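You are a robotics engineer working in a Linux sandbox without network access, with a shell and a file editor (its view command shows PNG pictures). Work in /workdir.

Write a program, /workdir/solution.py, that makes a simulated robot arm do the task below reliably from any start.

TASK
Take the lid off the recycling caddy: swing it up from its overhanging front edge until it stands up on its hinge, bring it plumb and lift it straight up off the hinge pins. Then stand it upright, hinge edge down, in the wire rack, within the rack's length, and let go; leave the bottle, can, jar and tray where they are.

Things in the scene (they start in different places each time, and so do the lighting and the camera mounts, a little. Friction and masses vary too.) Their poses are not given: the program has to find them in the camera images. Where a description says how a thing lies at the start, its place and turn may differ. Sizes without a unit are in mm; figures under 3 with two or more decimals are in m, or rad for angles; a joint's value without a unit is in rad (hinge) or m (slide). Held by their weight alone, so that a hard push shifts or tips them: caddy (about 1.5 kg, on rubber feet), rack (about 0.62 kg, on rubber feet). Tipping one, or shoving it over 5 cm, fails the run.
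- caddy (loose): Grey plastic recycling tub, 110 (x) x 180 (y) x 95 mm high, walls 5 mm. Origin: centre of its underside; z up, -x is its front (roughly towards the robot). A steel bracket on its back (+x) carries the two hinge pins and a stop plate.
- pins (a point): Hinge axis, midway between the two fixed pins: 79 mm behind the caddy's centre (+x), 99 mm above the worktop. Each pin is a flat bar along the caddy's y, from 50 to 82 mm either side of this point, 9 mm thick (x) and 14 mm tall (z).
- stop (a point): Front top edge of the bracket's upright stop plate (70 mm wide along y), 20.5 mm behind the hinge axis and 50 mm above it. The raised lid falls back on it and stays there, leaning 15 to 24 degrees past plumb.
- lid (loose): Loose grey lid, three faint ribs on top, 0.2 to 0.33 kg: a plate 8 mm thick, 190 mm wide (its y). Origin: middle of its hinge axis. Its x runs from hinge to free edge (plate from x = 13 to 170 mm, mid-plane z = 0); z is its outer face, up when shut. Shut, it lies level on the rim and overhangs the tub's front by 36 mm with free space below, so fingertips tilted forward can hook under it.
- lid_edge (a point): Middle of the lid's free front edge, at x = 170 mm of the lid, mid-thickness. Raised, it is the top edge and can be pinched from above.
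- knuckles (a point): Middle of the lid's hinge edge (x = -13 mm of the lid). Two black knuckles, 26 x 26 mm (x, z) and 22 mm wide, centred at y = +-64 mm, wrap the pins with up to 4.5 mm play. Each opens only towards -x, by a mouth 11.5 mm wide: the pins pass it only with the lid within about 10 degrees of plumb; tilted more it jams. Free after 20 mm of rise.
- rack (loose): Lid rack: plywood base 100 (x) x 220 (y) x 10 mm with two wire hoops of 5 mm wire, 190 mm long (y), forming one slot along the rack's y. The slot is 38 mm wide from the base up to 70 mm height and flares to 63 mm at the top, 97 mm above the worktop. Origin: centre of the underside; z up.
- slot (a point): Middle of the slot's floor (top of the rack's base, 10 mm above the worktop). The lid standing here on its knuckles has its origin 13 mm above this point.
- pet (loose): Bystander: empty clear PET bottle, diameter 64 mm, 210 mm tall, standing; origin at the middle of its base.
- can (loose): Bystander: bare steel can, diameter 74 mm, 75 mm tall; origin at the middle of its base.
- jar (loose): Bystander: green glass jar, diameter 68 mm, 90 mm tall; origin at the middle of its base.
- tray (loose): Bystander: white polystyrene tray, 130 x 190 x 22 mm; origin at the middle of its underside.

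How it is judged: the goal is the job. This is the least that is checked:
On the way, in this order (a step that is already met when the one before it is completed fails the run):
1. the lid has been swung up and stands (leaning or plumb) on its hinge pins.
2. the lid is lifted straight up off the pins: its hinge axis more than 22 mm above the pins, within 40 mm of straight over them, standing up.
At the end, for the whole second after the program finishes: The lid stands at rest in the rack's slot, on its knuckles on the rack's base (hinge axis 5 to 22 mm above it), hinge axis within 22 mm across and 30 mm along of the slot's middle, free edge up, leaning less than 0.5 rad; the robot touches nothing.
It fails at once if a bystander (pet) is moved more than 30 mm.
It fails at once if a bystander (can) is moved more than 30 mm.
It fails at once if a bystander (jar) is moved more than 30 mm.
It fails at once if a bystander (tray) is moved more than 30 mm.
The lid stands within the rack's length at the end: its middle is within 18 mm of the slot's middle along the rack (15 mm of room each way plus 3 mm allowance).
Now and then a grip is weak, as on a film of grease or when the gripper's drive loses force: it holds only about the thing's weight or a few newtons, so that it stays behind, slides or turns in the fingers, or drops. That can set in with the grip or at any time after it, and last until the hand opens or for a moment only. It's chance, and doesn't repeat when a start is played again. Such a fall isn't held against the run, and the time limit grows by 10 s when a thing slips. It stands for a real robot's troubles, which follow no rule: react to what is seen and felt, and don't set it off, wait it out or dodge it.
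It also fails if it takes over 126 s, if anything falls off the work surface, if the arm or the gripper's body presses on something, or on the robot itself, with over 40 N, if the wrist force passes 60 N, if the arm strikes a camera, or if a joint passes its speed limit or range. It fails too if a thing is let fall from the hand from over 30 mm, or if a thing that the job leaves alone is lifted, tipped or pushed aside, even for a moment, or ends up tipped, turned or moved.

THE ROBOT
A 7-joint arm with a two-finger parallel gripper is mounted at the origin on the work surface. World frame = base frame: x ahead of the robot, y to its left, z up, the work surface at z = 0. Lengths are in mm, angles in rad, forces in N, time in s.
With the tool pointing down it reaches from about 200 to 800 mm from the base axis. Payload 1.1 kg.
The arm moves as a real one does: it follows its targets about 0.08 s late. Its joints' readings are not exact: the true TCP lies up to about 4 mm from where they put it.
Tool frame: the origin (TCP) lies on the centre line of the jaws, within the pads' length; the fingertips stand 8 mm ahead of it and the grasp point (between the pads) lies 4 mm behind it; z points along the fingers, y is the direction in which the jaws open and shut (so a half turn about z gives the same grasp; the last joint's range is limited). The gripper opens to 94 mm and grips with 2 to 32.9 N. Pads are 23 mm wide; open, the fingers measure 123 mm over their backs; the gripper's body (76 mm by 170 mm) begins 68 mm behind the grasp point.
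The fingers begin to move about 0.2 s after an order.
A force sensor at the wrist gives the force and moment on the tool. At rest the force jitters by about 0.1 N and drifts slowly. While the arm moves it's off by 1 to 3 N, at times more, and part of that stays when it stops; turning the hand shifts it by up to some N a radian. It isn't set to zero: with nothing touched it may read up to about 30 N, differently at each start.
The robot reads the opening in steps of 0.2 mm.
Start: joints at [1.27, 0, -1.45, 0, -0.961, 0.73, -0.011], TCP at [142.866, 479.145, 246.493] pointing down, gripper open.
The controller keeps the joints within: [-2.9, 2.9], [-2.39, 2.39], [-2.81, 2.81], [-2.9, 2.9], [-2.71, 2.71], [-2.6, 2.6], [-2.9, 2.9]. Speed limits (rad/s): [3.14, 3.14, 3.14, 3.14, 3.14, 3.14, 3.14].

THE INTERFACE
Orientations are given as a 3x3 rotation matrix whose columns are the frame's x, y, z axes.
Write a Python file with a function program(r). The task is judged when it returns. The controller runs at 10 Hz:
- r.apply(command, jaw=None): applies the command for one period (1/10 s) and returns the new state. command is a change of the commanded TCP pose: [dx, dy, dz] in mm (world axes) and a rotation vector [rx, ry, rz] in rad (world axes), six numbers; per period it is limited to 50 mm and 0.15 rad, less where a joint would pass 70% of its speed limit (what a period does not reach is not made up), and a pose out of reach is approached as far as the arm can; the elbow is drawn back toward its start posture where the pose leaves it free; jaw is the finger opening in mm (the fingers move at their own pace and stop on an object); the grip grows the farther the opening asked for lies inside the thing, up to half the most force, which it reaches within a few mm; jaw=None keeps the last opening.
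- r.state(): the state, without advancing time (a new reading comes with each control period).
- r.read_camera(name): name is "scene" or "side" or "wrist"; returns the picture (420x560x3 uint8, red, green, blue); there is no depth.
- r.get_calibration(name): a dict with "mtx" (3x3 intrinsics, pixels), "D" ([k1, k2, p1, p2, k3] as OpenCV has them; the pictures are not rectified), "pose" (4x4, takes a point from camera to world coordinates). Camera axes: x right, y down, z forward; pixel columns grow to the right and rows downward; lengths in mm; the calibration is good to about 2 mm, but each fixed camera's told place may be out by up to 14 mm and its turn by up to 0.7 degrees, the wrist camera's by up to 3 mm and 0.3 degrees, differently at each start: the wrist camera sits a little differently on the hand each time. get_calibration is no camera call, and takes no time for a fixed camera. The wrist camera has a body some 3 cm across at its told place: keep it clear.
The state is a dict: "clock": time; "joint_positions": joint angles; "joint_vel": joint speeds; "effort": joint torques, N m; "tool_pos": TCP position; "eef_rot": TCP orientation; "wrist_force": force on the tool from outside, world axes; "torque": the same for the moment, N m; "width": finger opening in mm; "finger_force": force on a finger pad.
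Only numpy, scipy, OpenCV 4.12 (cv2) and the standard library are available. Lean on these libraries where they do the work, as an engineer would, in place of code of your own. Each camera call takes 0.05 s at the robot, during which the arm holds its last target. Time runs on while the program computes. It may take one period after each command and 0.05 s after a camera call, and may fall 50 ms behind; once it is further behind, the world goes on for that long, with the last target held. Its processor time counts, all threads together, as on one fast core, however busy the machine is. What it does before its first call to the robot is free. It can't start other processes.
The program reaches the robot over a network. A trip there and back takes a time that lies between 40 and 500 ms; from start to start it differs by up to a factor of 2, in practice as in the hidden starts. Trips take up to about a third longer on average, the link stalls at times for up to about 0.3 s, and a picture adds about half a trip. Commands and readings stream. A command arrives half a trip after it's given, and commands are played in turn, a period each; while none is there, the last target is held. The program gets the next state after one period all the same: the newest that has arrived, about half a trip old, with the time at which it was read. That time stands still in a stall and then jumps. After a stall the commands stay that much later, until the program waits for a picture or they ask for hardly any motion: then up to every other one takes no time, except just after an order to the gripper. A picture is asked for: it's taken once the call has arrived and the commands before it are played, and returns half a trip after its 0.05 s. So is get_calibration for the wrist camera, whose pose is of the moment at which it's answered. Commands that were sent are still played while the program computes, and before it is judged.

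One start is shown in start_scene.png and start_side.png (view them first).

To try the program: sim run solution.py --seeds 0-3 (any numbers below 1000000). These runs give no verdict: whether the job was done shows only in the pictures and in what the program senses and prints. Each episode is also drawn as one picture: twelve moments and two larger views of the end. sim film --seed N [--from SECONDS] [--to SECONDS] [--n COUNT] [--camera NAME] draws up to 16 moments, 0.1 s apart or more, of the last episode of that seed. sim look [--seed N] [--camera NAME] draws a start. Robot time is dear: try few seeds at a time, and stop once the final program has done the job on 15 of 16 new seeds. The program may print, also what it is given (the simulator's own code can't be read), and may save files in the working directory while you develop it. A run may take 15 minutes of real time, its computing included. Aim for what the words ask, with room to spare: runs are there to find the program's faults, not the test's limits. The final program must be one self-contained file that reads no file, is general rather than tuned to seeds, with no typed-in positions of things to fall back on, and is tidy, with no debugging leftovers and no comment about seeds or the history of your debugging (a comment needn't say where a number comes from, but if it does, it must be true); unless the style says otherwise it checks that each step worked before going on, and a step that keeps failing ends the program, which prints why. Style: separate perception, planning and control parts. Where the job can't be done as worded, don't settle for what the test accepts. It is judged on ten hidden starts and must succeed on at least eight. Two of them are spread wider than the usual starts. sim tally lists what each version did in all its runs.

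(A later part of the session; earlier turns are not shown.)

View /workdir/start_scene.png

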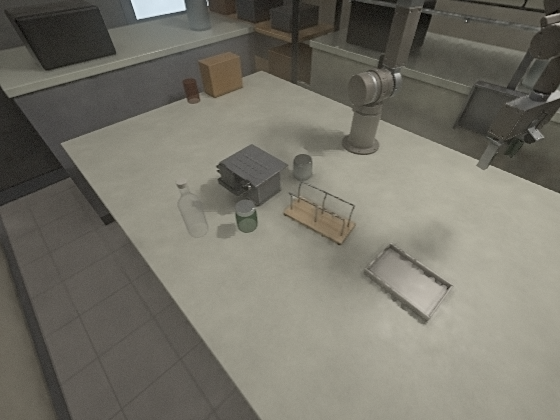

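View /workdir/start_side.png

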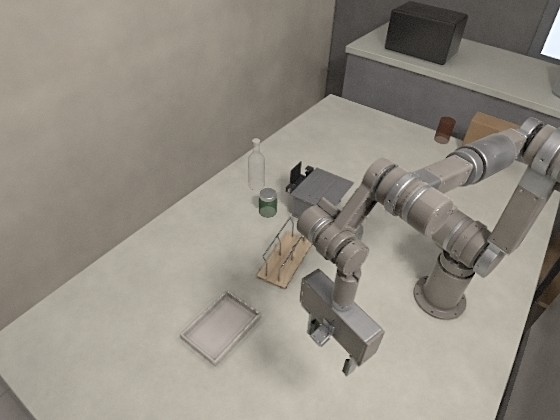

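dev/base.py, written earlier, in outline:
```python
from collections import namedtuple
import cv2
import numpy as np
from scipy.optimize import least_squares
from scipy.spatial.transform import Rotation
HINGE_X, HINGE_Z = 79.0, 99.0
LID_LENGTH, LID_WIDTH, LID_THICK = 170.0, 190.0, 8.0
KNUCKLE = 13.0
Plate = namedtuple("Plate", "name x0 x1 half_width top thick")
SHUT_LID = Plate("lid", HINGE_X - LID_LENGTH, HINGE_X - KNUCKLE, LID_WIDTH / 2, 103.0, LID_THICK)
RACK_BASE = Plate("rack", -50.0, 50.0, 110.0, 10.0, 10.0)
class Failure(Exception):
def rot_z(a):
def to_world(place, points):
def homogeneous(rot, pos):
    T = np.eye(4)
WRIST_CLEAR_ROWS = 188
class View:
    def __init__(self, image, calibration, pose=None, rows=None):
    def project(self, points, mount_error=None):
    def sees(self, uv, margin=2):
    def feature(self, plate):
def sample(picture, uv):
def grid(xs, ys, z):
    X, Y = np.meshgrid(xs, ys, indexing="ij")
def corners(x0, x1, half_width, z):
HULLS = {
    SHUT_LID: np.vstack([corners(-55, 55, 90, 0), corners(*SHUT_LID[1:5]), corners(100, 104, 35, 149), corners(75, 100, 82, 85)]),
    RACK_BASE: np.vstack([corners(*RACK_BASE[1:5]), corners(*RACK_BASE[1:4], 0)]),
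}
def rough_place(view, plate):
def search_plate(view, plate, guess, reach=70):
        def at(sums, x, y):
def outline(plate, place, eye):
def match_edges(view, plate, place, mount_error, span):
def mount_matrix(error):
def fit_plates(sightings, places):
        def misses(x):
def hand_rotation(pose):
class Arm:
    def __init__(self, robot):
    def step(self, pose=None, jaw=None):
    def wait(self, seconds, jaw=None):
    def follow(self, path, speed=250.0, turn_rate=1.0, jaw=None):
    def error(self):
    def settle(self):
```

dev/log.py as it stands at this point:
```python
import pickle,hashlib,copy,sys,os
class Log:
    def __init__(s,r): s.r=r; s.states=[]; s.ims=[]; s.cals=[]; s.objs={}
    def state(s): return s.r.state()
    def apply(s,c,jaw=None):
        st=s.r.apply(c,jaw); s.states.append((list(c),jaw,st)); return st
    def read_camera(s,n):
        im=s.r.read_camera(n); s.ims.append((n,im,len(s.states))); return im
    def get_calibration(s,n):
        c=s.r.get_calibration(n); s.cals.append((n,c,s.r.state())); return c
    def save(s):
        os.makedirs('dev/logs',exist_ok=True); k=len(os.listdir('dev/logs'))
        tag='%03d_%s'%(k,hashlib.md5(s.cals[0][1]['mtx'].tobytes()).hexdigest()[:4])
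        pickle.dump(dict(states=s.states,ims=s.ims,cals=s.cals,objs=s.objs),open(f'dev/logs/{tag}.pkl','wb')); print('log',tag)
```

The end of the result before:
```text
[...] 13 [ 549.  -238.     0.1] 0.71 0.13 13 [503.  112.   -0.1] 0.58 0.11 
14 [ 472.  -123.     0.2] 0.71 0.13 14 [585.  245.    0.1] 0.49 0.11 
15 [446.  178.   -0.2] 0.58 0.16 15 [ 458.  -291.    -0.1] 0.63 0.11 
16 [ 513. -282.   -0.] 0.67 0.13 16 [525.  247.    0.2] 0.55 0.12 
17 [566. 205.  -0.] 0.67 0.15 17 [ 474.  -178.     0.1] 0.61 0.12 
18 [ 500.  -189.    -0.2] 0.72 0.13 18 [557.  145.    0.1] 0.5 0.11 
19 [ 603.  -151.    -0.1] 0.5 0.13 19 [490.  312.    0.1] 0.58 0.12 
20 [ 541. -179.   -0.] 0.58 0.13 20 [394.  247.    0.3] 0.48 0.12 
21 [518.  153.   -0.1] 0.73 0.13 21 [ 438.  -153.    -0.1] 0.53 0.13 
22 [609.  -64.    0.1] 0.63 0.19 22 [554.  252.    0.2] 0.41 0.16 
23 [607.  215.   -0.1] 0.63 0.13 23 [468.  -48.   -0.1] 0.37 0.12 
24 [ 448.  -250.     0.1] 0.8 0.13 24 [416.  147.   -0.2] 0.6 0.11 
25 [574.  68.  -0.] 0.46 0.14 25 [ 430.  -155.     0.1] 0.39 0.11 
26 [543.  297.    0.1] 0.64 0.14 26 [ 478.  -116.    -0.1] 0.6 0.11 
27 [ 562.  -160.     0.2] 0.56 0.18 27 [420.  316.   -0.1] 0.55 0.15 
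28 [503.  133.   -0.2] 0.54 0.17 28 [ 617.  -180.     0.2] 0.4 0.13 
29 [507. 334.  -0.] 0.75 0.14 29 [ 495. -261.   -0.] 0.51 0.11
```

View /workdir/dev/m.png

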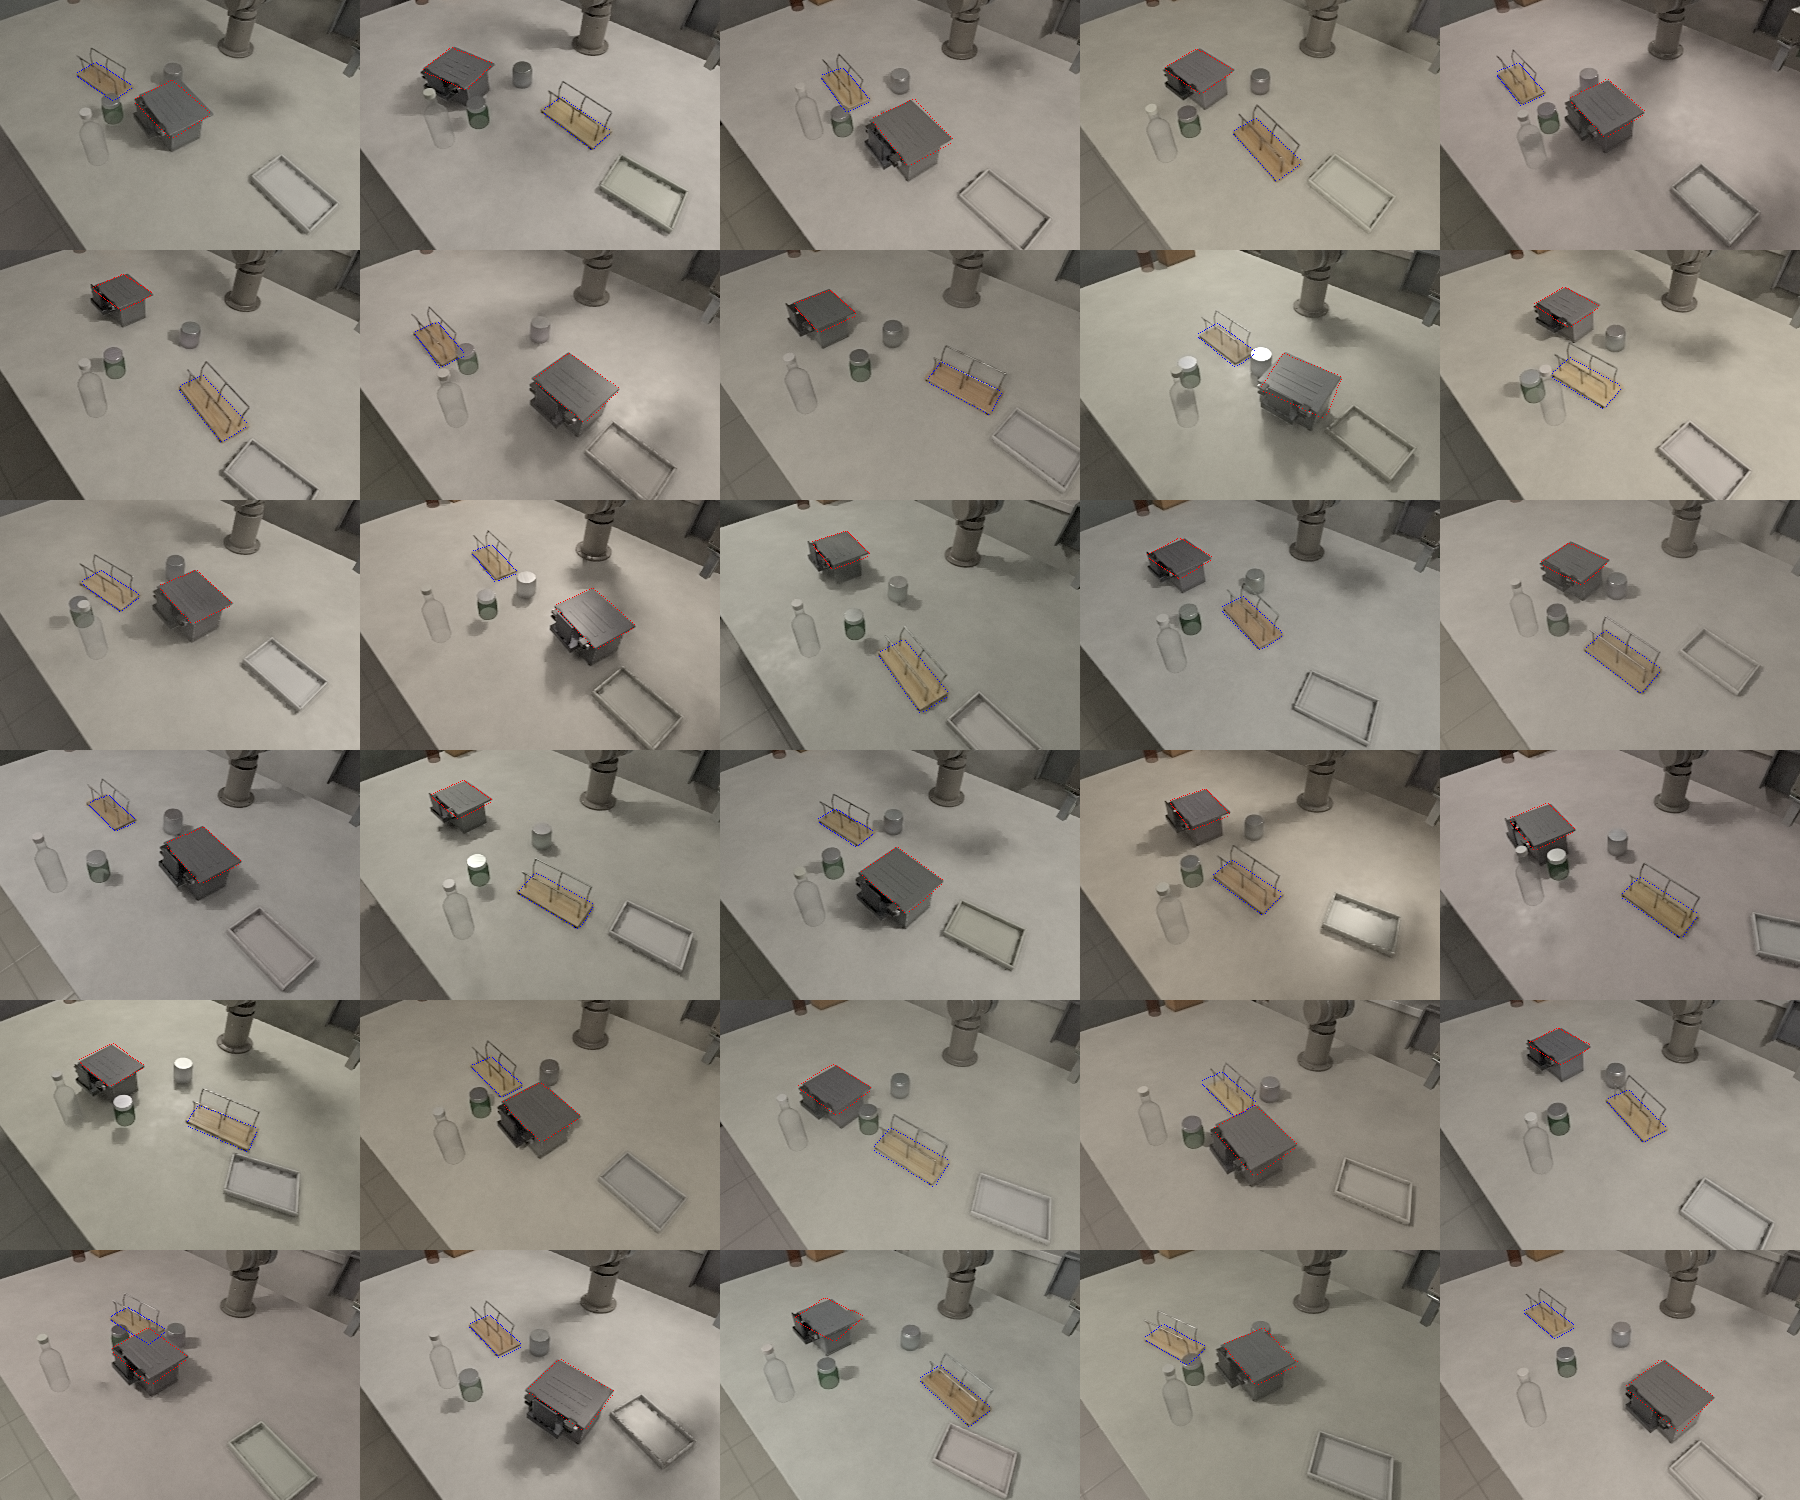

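```bash
cd /workdir; cat > dev/ex2.py <<'E'
import sys; sys.path.insert(0,'dev')
from base import *
from log import Log
np.set_printoptions(precision=3,suppress=True,linewidth=170)
def P(place,x,y,z,yaw=0,tilt=0): return np.array([*to_world(place,[x,y,z]),place[2]+yaw,tilt])
def run(r):
    cal=r.get_calibration('scene'); v=View(r.read_camera('scene'),cal)
    cad,_=rough_place(v,SHUT_LID); rack,_=rough_place(v,RACK_BASE); print(cad,rack)
    a=Arm(r); S=[]
    def mark(t): print(t,round(a.state['clock'],1),len(r.states),a.state['joint_positions'],a.state['wrist_force'],a.state['width'],a.state['finger_force'],a.error()[0])
    up=a.pose.copy(); up[2]=330
    a.follow([up,P(rack,-55,0,330)]); a.settle(); S.append((a.look(),RACK_BASE)); mark('rack')
    rack,sc=search_plate(S[-1][0],RACK_BASE,rack); print(rack,sc)
    for y in (np.pi/2,-np.pi/2):
        a.follow([P(cad,0,0,350,y)],turn_rate=1.3); a.settle(); S.append((a.look(),SHUT_LID)); mark('cad')
        c,sc=search_plate(S[-1][0],SHUT_LID,cad,40); print(c,sc)
    pl,err,sup=fit_plates(S,{SHUT_LID:c,RACK_BASE:rack}); cad,rack=pl[SHUT_LID],pl[RACK_BASE]; print(cad,rack,err,sup)
    r.objs.update(S=[(v.image.astype(np.uint8),v.pose,p.name) for v,p in S],cad=cad,rack=rack,err=err)
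    t=np.radians(35); d=np.array([np.sin(t),-np.cos(t)]); n=np.array([np.cos(t),np.sin(t)])
    def tcp(corner): x,z=corner-8*d-11.5*n; return P(cad,x,0,z,0,t)
    def edge(phi): return np.array([79-170*np.cos(phi)-4*np.sin(phi),99+170*np.sin(phi)-4*np.cos(phi)])
    e=edge(0)
    a.follow([tcp(e-40*d-12*n+[0,60]),tcp(e-15*d-10*n)],jaw=0); a.settle(); a.look(); r.read_camera('side'); mark('pre')
    a.follow([tcp(e+32*d-5*n)],speed=50); a.settle(); a.look(); r.read_camera('side'); mark('hook')
    path=[tcp(edge(p)+32*d) for p in np.linspace(0.03,np.pi/2-t,15)]
    path+=[tcp(np.array([79-138*np.cos(p)-4*np.sin(p),99+138*np.sin(p)-4*np.cos(p)])) for p in np.linspace(np.pi/2-t,np.radians(101),15)]
    a.follow(path,speed=60); a.settle(); a.look(); r.read_camera('side'); mark('swung')
    s=np.pi/2 if np.arctan2(cad[1],cad[0])>cad[2] else -np.pi/2
    a.follow([P(cad,40,0,310,0,t/2),P(cad,79,0,310,s)],jaw=94); a.settle(); a.look(); mark('above')
    a.follow([P(cad,79+45,0,300,s),P(cad,79+45,0,236,s)],speed=100); a.settle(); a.look(); mark('around')
    a.wait(1.0,jaw=60)
    a.follow([P(cad,79+12,0,236,s)],speed=30); a.look(); mark('half')
    a.follow([P(cad,79,0,236,s)],speed=15,jaw=20); a.settle(); a.look(); mark('plumb')
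    a.wait(1.5,jaw=0); a.look(); r.read_camera('side'); mark('grip')
    f0=a.state['wrist_force'][2]
    for i in range(70):
        a.step(a.pose+[0,0,.4,0,0])
        if a.state['wrist_force'][2]<f0-6.5: mark('jam'); a.follow([P(cad,79,0,236,s)],speed=15); a.wait(1); return
    a.settle(); a.look(); mark('free')
    a.follow([P(cad,79,0,315,s),P(cad,20,0,315,s),P(rack,0,0,315,s)],speed=150,turn_rate=.7); a.settle(); a.look(); mark('over rack')
    z=236-97+23
    a.follow([P(rack,0,0,z+8,s)],speed=70); a.settle(); a.look(); mark('low')
    f0=a.state['wrist_force'][2]
    for i in range(40):
        a.step(a.pose-[0,0,.4,0,0])
        if a.state['wrist_force'][2]>f0+2.5: break
    a.wait(1); mark('down')
    a.wait(1.5,jaw=40); a.follow([P(rack,0,0,300,s)],speed=80); a.settle(); a.look(); mark('done')
def program(r):
    r=Log(r)
    try: run(r)
    finally: r.save()
E
sim run dev/ex2.py --seeds 0
```

```text
seed 0: ran (48.85 s, 0.23 s of it while the program computed)
  peaks (forces smoothed over 0.04 s; joint_speed as a share of its limit): {'wrist_N': 10.1, 'joint_speed': 0.4}
  printed:
    [531.  125.   -0.1] [ 550.  -216.     0.1]
    rack 6.4 48 [-0.43   0.127 -1.153  0.    -0.944  0.915 -0.53 ] [  5.322   5.208 -11.858] 94.068 0.0 [-0.209 -0.058 -1.14 ]
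    [ 561.674 -212.578    0.12 ] 578.46216
    cad 9.5 72 [ 0.221  0.144 -1.096  0.002 -0.939  0.962 -1.249] [  3.086   7.009 -11.627] 94.068 0.0 [-0.148 -0.55  -0.541]
    [534.92  124.205  -0.2  ] 336.00836
    cad 13.8 108 [ 0.224  0.144 -1.096 -0.002 -0.935  0.966  1.894] [  3.169   2.442 -11.593] 94.068 0.0 [-0.146 -0.475 -0.952]
    [535.836 127.935  -0.24 ] 334.14453
    [533.889 127.194  -0.226] [ 596.357 -211.025    0.103] [  0.816 132.192  59.921   0.367   0.001   0.   ] [np.float64(0.7794117647058824), np.float64(0.6178861788617886), np.float64(0.652542372881356)]
    pre 17.5 137 [ 0.799 -0.477 -2.311 -0.604 -0.871  0.175  1.266] [  5.217   4.556 -10.325] 0.402 0.0 [-0.288 -0.502 -0.729]
    hook 20.7 156 [ 0.712 -0.345 -2.307 -0.637 -0.774  0.119  1.275] [  5.164   4.643 -10.236] 0.402 0.0 [-0.266 -0.538 -0.601]
    swung 27.8 212 [ 0.36  -0.09  -1.72  -0.384 -0.722  0.295  0.707] [  5.178   4.476 -10.309] 0.402 0.0 [-0.288 -0.247 -0.764]
    above 32.5 245 [ 0.168  0.349 -0.957  0.002 -0.84   0.994 -1.176] [  3.513   7.136 -11.561] 94.068 0.0 [-0.529 -0.505 -1.412]
    around 35.3 266 [ 0.142  0.465 -0.972  0.002 -0.765  0.938 -1.202] [  3.568   7.037 -11.283] 94.068 0.0 [-0.219 -0.316 -0.782]
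    half 38.5 292 [ 0.161  0.373 -1.08   0.001 -0.804  0.883 -1.183] [  4.133   6.833 -11.145] 60.099 0.19754230367778902 [-0.157 -0.147 -0.853]
    plumb 40.9 309 [ 0.168  0.341 -1.116  0.002 -0.82   0.864 -1.176] [  3.579   7.235 -11.664] 20.1 0.003176758590797135 [-0.019 -0.566 -0.772]
    grip 43.2 325 [ 0.168  0.341 -1.116  0.002 -0.821  0.862 -1.176] [ 3.843  7.644 -9.313] 7.839 16.398457288742065 [ 0.135 -0.565 -0.712]
    jam 45.3 340 [ 0.168  0.341 -1.108  0.002 -0.823  0.868 -1.176] [  3.633   7.461 -16.464] 7.839 16.41145169734955 [-0.192 -0.619  1.162]
    log 000_939d
seed 0 drawn, picture: /workdir/pics/film_2_0.png
1 run
```

```bash
cd /workdir; cat > dev/show.py <<'E'
import sys,pickle,glob,cv2,numpy as np
np.set_printoptions(precision=2,suppress=True,linewidth=200)
D=pickle.load(open(glob.glob(f'dev/logs/{int(sys.argv[1]):03d}_*')[0],'rb'))
if sys.argv[2]=='im':
    I=[cv2.putText(x[1][...,::-1].copy(),f'{i} @{x[2]}',(5,410),0,.6,(0,255,255),2) for i,x in enumerate(D['ims'])]
    if len(sys.argv)>3: I=[I[int(k)] for k in sys.argv[3:]]
    I+=[I[0]*0]*(-len(I)%3)
    cv2.imwrite('dev/m.png',np.vstack([np.hstack(I[i:i+3]) for i in range(0,len(I),3)]))
else:
    c=np.cumsum([s[0][:3] for s in D['states']],0)+D['states'][0][2]['tool_pos']
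    for i in range(int(sys.argv[2]),min(int(sys.argv[3]),len(c)),int(sys.argv[4]) if len(sys.argv)>4 else 1):
        _,j,s=D['states'][i]; print(i,round(s['clock'],1),j,c[i],s['tool_pos'],s['wrist_force'],(s['torque']*1000).round(),round(s['width'],1),round(s['finger_force'],1))
E
python3 dev/show.py 0 im 1 2 3 4 6 7 8 9 10 11 12 14; python3 dev/show.py 0 155 215 2;  python3 dev/show.py 0 290 360
```

View /workdir/dev/m.png

```text
155 20.7 None [445.46 147.56  65.88] [445.72 148.1   66.48] [  5.16   4.64 -10.24] [360. 319. 140.] 0.4 0.0
157 21.6 None [447.41 147.11  69.83] [445.54 147.74  66.41] [  5.34   4.81 -10.1 ] [355. 308. 134.] 0.4 0.0
159 21.8 None [449.63 146.6   79.68] [445.54 147.74  66.41] [  5.25   4.72 -10.05] [339. 328. 128.] 0.4 0.0
161 22.0 None [450.5  146.4   91.47] [446.9  148.02  68.15] [  4.81   4.86 -10.25] [354. 355. 146.] 0.4 0.0
163 22.2 None [452.16 146.02 103.16] [450.19 147.53  75.51] [  4.8    4.9  -11.86] [395. 491. 149.] 0.4 0.5
165 22.4 None [454.61 145.45 114.71] [450.66 147.07  88.14] [  4.94   5.41 -11.68] [389. 480. 144.] 0.4 0.5
167 22.6 None [457.83 144.71 126.06] [451.64 146.71  99.35] [  4.6    4.53 -11.64] [383. 529. 150.] 0.4 0.6
169 22.8 None [461.82 143.79 137.14] [453.64 146.17 111.23] [  3.41   5.01 -11.06] [430. 649. 151.] 0.4 1.0
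171 23.0 None [466.54 142.7  147.92] [456.48 145.48 122.59] [  2.1    4.99 -11.21] [428. 715. 155.] 0.4 1.3
173 23.2 None [471.98 141.45 158.34] [460.4  144.59 133.97] [  2.29   5.49 -11.04] [424. 701. 155.] 0.4 1.2
175 23.4 None [478.11 140.04 168.35] [464.95 143.55 144.95] [  2.86   5.45 -10.45] [424. 658. 150.] 0.4 1.1
177 23.6 None [484.91 138.47 177.9 ] [470.33 142.44 156.52] [  3.25   4.92 -10.59] [393. 651. 157.] 0.4 1.0
179 23.8 None [492.33 136.76 186.94] [476.69 141.19 168.7 ] [  4.05   5.05 -10.59] [359. 518. 135.] 0.4 0.6
181 24.0 None [500.36 134.91 195.41] [482.68 139.62 176.65] [  2.96   5.3  -10.29] [446. 585. 193.] 0.4 0.9
183 24.2 None [508.96 132.93 203.29] [488.98 137.39 184.25] [ 3.56  5.72 -9.92] [483. 504. 222.] 0.4 0.7
185 24.4 None [518.05 130.84 210.54] [496.99 135.23 192.9 ] [ 3.24  5.2  -9.72] [410. 496. 174.] 0.4 0.6
187 24.6 None [527.66 128.63 217.07] [505.69 133.48 201.09] [ 3.83  5.03 -9.63] [361. 476. 135.] 0.4 0.5
189 24.8 None [537.75 126.3  222.76] [514.74 131.63 208.59] [  3.42   4.4  -10.64] [343. 528.  98.] 0.4 0.5
191 25.0 None [548.3  123.87 227.51] [524.1  129.66 215.29] [  4.29   4.63 -11.11] [348. 508. 111.] 0.4 0.4
193 25.2 None [559.19 121.36 231.35] [534.12 127.51 221.36] [  4.78   4.47 -11.34] [358. 476. 127.] 0.4 0.4
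195 25.4 None [570.37 118.79 234.19] [544.64 125.23 226.79] [  4.7    4.59 -10.73] [355. 466. 124.] 0.4 0.3
197 25.6 None [581.74 116.17 236.07] [555.47 122.78 231.03] [  5.02   4.41 -11.12] [365. 433. 136.] 0.4 0.2
199 25.8 None [593.23 113.52 236.9 ] [566.57 120.2  234.31] [ 4.92  4.88 -9.97] [357. 383. 159.] 0.4 0.1
201 26.0 None [604.74 110.87 236.78] [577.41 117.68 236.43] [  5.06   4.37 -10.06] [346. 362. 147.] 0.4 0.1
203 26.2 None [614.77 108.56 235.78] [589.28 114.91 237.69] [  4.96   4.53 -10.66] [359. 357. 124.] 0.4 0.1
205 26.4 None [619.06 107.57 235.19] [600.79 112.27 237.85] [  5.07   4.02 -10.22] [364. 329. 129.] 0.4 0.0
207 26.6 None [619.06 107.57 235.19] [611.89 109.62 236.96] [  5.27   4.31 -10.38] [339. 326. 115.] 0.4 0.0
209 26.8 None [619.06 107.57 235.19] [618.25 108.01 235.93] [  5.27   4.28 -10.5 ] [339. 317. 131.] 0.4 0.0
211 27.8 None [619.06 107.57 235.19] [619.34 107.82 235.95] [  5.18   4.48 -10.31] [349. 318. 136.] 0.4 0.0
213 28.7 94 [609.5  109.77 250.67] [619.62 108.02 236.15] [  5.21   4.46 -10.46] [332. 327. 136.] 0.4 0.0
290 37.8 None [622.57 106.76 236.  ] [631.94 104.69 237.17] [  3.94   6.63 -10.84] [ 252. -116.   77.] 60.1 0.3
291 38.5 None [622.57 106.76 236.  ] [622.72 106.91 236.85] [  4.13   6.83 -11.15] [ 270. -103.   73.] 60.1 0.2
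292 38.6 20 [622.24 106.84 236.  ] [622.73 106.92 236.85] [  4.09   6.86 -11.2 ] [ 266. -101.   67.] 60.1 0.2
293 38.7 20 [621.59 106.99 236.  ] [622.72 106.91 236.85] [  4.09   6.83 -11.18] [ 248. -116.   91.] 60.1 0.2
294 38.8 20 [620.62 107.21 236.  ] [622.73 106.91 236.85] [  4.16   6.74 -11.16] [ 267. -108.   78.] 60.1 0.2
295 38.9 20 [619.32 107.51 236.  ] [622.73 106.92 236.85] [  4.1    6.81 -11.33] [269. -99.  75.] 60.1 0.2
296 39.0 20 [618.02 107.81 236.  ] [622.73 106.92 236.85] [  4.15   6.73 -11.25] [258. -95.  81.] 60.1 0.2
297 39.1 20 [616.72 108.11 236.  ] [622.6  106.9  236.67] [  4.14   7.12 -11.46] [ 283. -108.   71.] 60.1 0.2
298 39.2 20 [615.42 108.41 236.  ] [621.68 106.74 236.54] [  3.74   7.27 -11.55] [280. -64.  79.] 48.8 0.1
299 39.3 20 [614.12 108.71 236.  ] [620.42 106.91 236.56] [  3.61   7.26 -11.35] [295. -54.  78.] 29.5 0.1
300 39.4 20 [612.82 109.01 236.  ] [618.92 107.65 236.59] [  3.57   7.   -11.48] [301. -28.  86.] 21.1 0.0
301 39.5 20 [611.85 109.23 236.  ] [617.71 108.11 236.72] [  3.5    7.18 -11.68] [304. -22.  87.] 20.1 0.0
302 39.6 20 [611.2  109.38 236.  ] [616.57 108.39 236.8 ] [  3.93   7.39 -11.42] [308. -40.  71.] 20.1 0.0
303 39.7 20 [610.87 109.46 236.  ] [615.22 108.67 236.84] [  3.67   7.08 -11.25] [287. -31.  68.] 20.1 0.0
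304 39.8 None [610.87 109.46 236.  ] [614.05 108.91 236.84] [  3.54   7.06 -11.51] [297. -29.  79.] 20.1 0.0
305 39.9 None [610.87 109.46 236.  ] [612.7  109.19 236.84] [  3.64   7.27 -11.28] [300. -30.  76.] 20.1 0.0
306 40.0 None [610.87 109.46 236.  ] [611.82 109.39 236.87] [  3.54   7.41 -11.8 ] [300. -18.  83.] 20.1 0.0
307 40.1 None [610.87 109.46 236.  ] [611.22 109.8  236.86] [  3.46   7.29 -11.82] [282. -14.  73.] 20.1 0.0
308 40.9 None [610.87 109.46 236.  ] [610.89 110.03 236.77] [  3.58   7.24 -11.66] [299. -25.  87.] 20.1 0.0
309 41.0 0 [610.87 109.46 236.  ] [610.89 110.02 236.77] [  3.48   7.3  -11.57] [295. -19.  91.] 20.1 0.0
310 41.1 0 [610.87 109.46 236.  ] [610.89 110.03 236.77] [  3.63   7.22 -11.58] [293. -17.  80.] 20.1 0.0
311 41.2 0 [610.87 109.46 236.  ] [610.89 110.02 236.77] [  3.53   7.16 -11.63] [300. -35.  92.] 20.1 0.0
312 41.3 0 [610.87 109.46 236.  ] [610.89 110.03 236.77] [  3.62   7.3  -11.64] [299. -21.  69.] 20.1 0.0
313 41.4 0 [610.87 109.46 236.  ] [610.89 110.03 236.77] [  3.54   7.31 -11.49] [303. -30.  77.] 20.1 0.0
314 41.5 0 [610.87 109.46 236.  ] [610.89 110.03 236.77] [  3.57   7.32 -11.65] [300. -25.  64.] 20.1 0.0
315 41.6 0 [610.87 109.46 236.  ] [611.05 110.05 236.77] [  3.83   7.19 -11.49] [292. -53.  75.] 8.8 0.1
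316 41.7 0 [610.87 109.46 236.  ] [610.78 110.03 236.73] [  3.55   7.58 -10.69] [388. -37.  91.] 7.8 16.4
317 41.8 0 [610.87 109.46 236.  ] [610.78 110.03 236.73] [  3.46   7.78 -10.74] [403. -33.  90.] 7.8 16.4
318 41.9 0 [610.87 109.46 236.  ] [610.78 110.03 236.73] [  3.55   7.75 -10.66] [386. -45.  92.] 7.8 16.4
319 42.0 0 [610.87 109.46 236.  ] [610.78 110.03 236.73] [  3.55   7.77 -10.49] [402. -46.  87.] 7.8 16.4
320 42.1 0 [610.87 109.46 236.  ] [610.78 110.03 236.73] [  3.5    7.68 -10.61] [398. -43.  99.] 7.8 16.4
321 42.2 0 [610.87 109.46 236.  ] [610.78 110.03 236.73] [  3.64   7.89 -10.7 ] [393. -40.  79.] 7.8 16.4
322 42.3 0 [610.87 109.46 236.  ] [610.83 110.03 236.72] [  3.56   7.49 -10.37] [351.  16.  95.] 7.8 16.4
323 42.4 0 [610.87 109.46 236.  ] [610.76 110.02 236.72] [ 3.55  7.77 -9.92] [411. -72.  95.] 7.8 16.4
324 43.2 None [610.87 109.46 236.  ] [610.74 110.03 236.71] [ 3.84  7.64 -9.31] [420. -95.  89.] 7.8 16.4
325 43.9 None [610.87 109.46 236.4 ] [610.58 109.98 236.78] [  3.74   7.3  -12.82] [ 356. -131.   79.] 7.8 16.4
326 44.0 None [610.87 109.46 236.8 ] [610.54 109.97 236.78] [  3.76   7.15 -13.09] [ 333. -126.   75.] 7.8 16.4
327 44.1 None [610.87 109.46 237.2 ] [610.49 109.96 236.79] [  3.65   7.27 -13.38] [326. -99.  73.] 7.8 16.4
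328 44.2 None [610.87 109.46 237.6 ] [610.44 109.95 236.79] [  3.58   7.08 -13.6 ] [326. -73.  75.] 7.8 16.4
329 44.3 None [610.87 109.46 238.  ] [610.44 109.95 236.84] [  3.27   7.22 -14.4 ] [292. -25.  76.] 7.8 16.4
330 44.4 None [610.87 109.46 238.4 ] [610.63 109.98 237.16] [  3.32   7.47 -14.59] [286. -26.  79.] 7.8 16.4
331 44.5 None [610.87 109.46 238.8 ] [610.97 110.04 237.71] [  3.49   7.08 -14.52] [273. -22.  73.] 7.8 16.4
332 44.6 None [610.87 109.46 239.2 ] [611.28 110.09 238.23] [  3.58   7.   -14.42] [287. -50.  83.] 7.8 16.4
333 44.7 None [610.87 109.46 239.6 ] [611.06 110.06 238.68] [  3.16   7.11 -14.63] [283. -17.  78.] 7.8 16.4
334 44.8 None [610.87 109.46 240.  ] [611.02 110.05 239.1 ] [  3.27   7.26 -14.55] [286. -13.  66.] 7.8 16.4
335 44.9 None [610.87 109.46 240.4 ] [611.02 110.05 239.52] [  3.46   7.14 -14.56] [281. -21.  72.] 7.8 16.4
336 45.0 None [610.87 109.46 240.8 ] [611.03 110.05 239.93] [  3.56   7.05 -14.51] [294.   3.  82.] 7.8 16.4
337 45.1 None [610.87 109.46 241.2 ] [611.07 110.05 240.34] [  3.28   6.88 -14.47] [280. -10.  76.] 7.8 16.4
338 45.2 None [610.87 109.46 241.6 ] [611.11 110.06 240.74] [  3.36   6.79 -14.45] [274. -34.  74.] 7.8 16.4
339 45.3 None [610.87 109.46 242.  ] [611.07 110.08 240.84] [  3.63   7.46 -16.46] [366. -85.  66.] 7.8 16.4
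340 45.4 None [610.87 109.46 241.7 ] [610.97 110.08 240.94] [  3.72   7.82 -18.47] [ 400. -111.   72.] 7.8 16.4
341 45.5 None [610.87 109.46 241.1 ] [610.98 110.05 241.  ] [  3.64   7.22 -17.5 ] [287. -66.  32.] 7.8 16.4
342 45.6 None [610.87 109.46 240.2 ] [610.8  110.06 241.15] [  3.87   8.34 -19.66] [ 375. -177.   45.] 7.8 16.4
343 45.7 None [610.87 109.46 239.  ] [610.67 110.04 241.28] [  3.96   8.37 -20.61] [ 364. -197.   30.] 7.8 16.5
344 45.8 None [610.87 109.46 237.8 ] [610.63 110.03 241.4 ] [  4.02   8.47 -21.46] [ 360. -215.   49.] 7.8 16.5
345 45.9 None [610.87 109.46 236.9 ] [610.67 109.81 241.4 ] [  4.21   8.67 -21.72] [ 398. -228.   12.] 7.8 16.5
346 46.0 None [610.87 109.46 236.3 ] [610.68 109.68 241.41] [  4.06   8.55 -21.26] [ 374. -160.   30.] 7.8 16.5
347 46.1 None [610.87 109.46 236.  ] [610.68 109.68 241.41] [  3.83   8.72 -21.16] [ 388. -159.   43.] 7.8 16.5
348 46.2 None [610.87 109.46 236.  ] [611.07 109.74 241.39] [  2.56   7.93 -20.39] [267. 271.  41.] 7.8 16.4
349 46.3 None [610.87 109.46 236.  ] [611.57 109.82 241.34] [  1.57   7.69 -17.65] [224. 537.  86.] 8.0 16.5
350 46.4 None [610.87 109.46 236.  ] [612.3  109.88 240.54] [  5.61   7.61 -14.01] [ 318. -121.   50.] 7.8 16.4
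351 46.5 None [610.87 109.46 236.  ] [611.84 109.85 239.12] [  3.2    7.41 -14.49] [305. -15.  72.] 7.8 16.4
352 46.6 None [610.87 109.46 236.  ] [611.16 109.72 237.85] [  3.54   7.04 -14.3 ] [280. -20.  61.] 7.8 16.4
353 46.7 None [610.87 109.46 236.  ] [610.96 109.67 237.25] [  3.33   6.87 -14.38] [287. -45.  77.] 7.8 16.4
354 46.8 None [610.87 109.46 236.  ] [611.11 109.7  237.05] [  3.57   7.19 -14.29] [291. -30.  81.] 7.8 16.4
355 46.9 None [610.87 109.46 236.  ] [611.11 109.7  236.94] [  3.49   7.   -13.72] [303. -12.  77.] 7.8 16.4
356 47.0 None [610.87 109.46 236.  ] [611.13 109.71 236.92] [  3.46   6.88 -13.33] [300.  -7.  85.] 7.8 16.4
357 47.1 None [610.87 109.46 236.  ] [611.15 109.7  236.9 ] [  3.39   6.85 -13.03] [291.   3.  89.] 7.8 16.4
```

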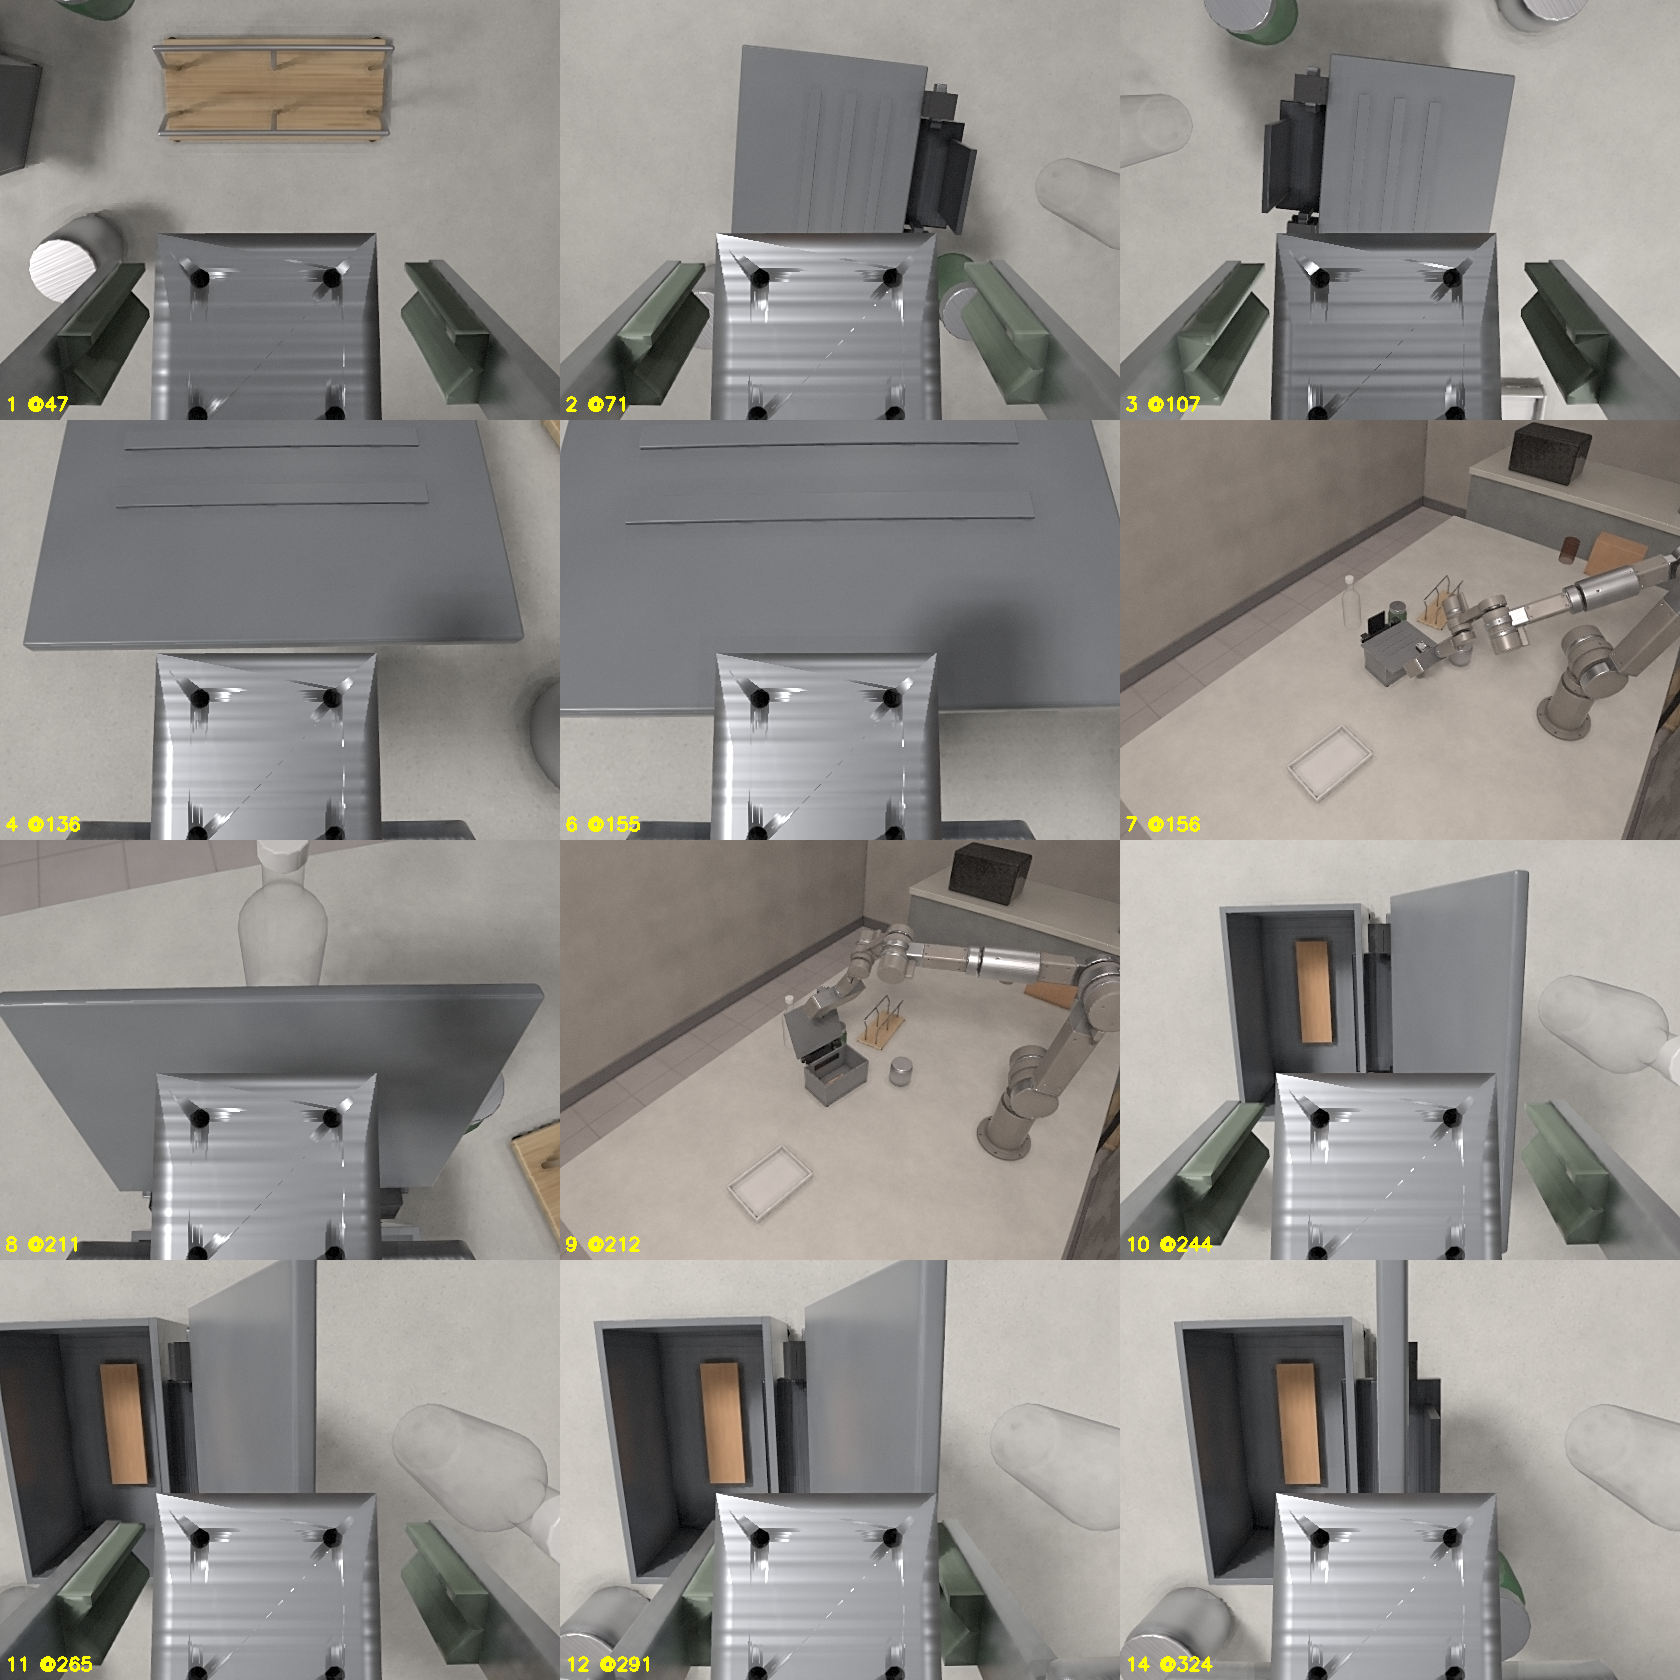

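```bash
cd /workdir; cat > dev/t2.py <<'E'
import sys,pickle,glob; sys.path.insert(0,'dev')
import base
from base import *
np.set_printoptions(precision=3,suppress=True,linewidth=170)
D=pickle.load(open(glob.glob('dev/logs/000*')[0],'rb'))
_,cal,s=D['cals'][1]; M=np.linalg.inv(homogeneous(s['eef_rot'],s['tool_pos']))@cal['pose']
def V(i):
    n,im,k=D['ims'][i]; s=D['states'][k][2]; return View(im,cal,homogeneous(s['eef_rot'],s['tool_pos'])@M,188)
cad=D['objs']['cad']; out=[]
def draw(i,place,polys,crop,z=3):
    v=V(i); im=cv2.resize(v.image[...,::-1].clip(0,255).astype(np.uint8),None,fx=z,fy=z,interpolation=cv2.INTER_CUBIC)
    im=(255*(im/255.)**.75).astype(np.uint8)
    for P in polys:
        P=np.array(P,float)
        for a,b in zip(P,np.roll(P,-1,0)):
            for u in v.project(to_world(place,np.linspace(a,b,int(np.linalg.norm(a-b)/4)+2))): cv2.circle(im,tuple(np.round((u+.5)*z-.5).astype(int)),1,(0,0,255),-1)
    x,y=crop; return im[y*z:(y+220)*z,x*z:(x+300)*z]
R=lambda x0,x1,y0,y1,z:[(x0,y0,z),(x1,y0,z),(x1,y1,z),(x0,y1,z)]
lid=[R(-91,66,-95,95,103),R(99.5,103.5,-35,35,149),R(66,92,53,75,112),R(66,92,-53,-75,112),R(74.5,83.5,50,82,106),R(74.5,83.5,-50,-82,106)]
tub=[R(-55,55,-90,90,95),R(-50,50,-85,85,95),R(99.5,103.5,-35,35,149),R(74.5,83.5,50,82,106)]
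cv2.imwrite('dev/m.png',np.vstack([np.hstack([draw(2,cad,lid,(150,20)),draw(3,cad,lid,(120,20))]),np.hstack([draw(10,cad,tub,(80,20)),draw(14,cad,tub,(40,20))])]))
E
python3 dev/t2.py
```

View /workdir/dev/m.png

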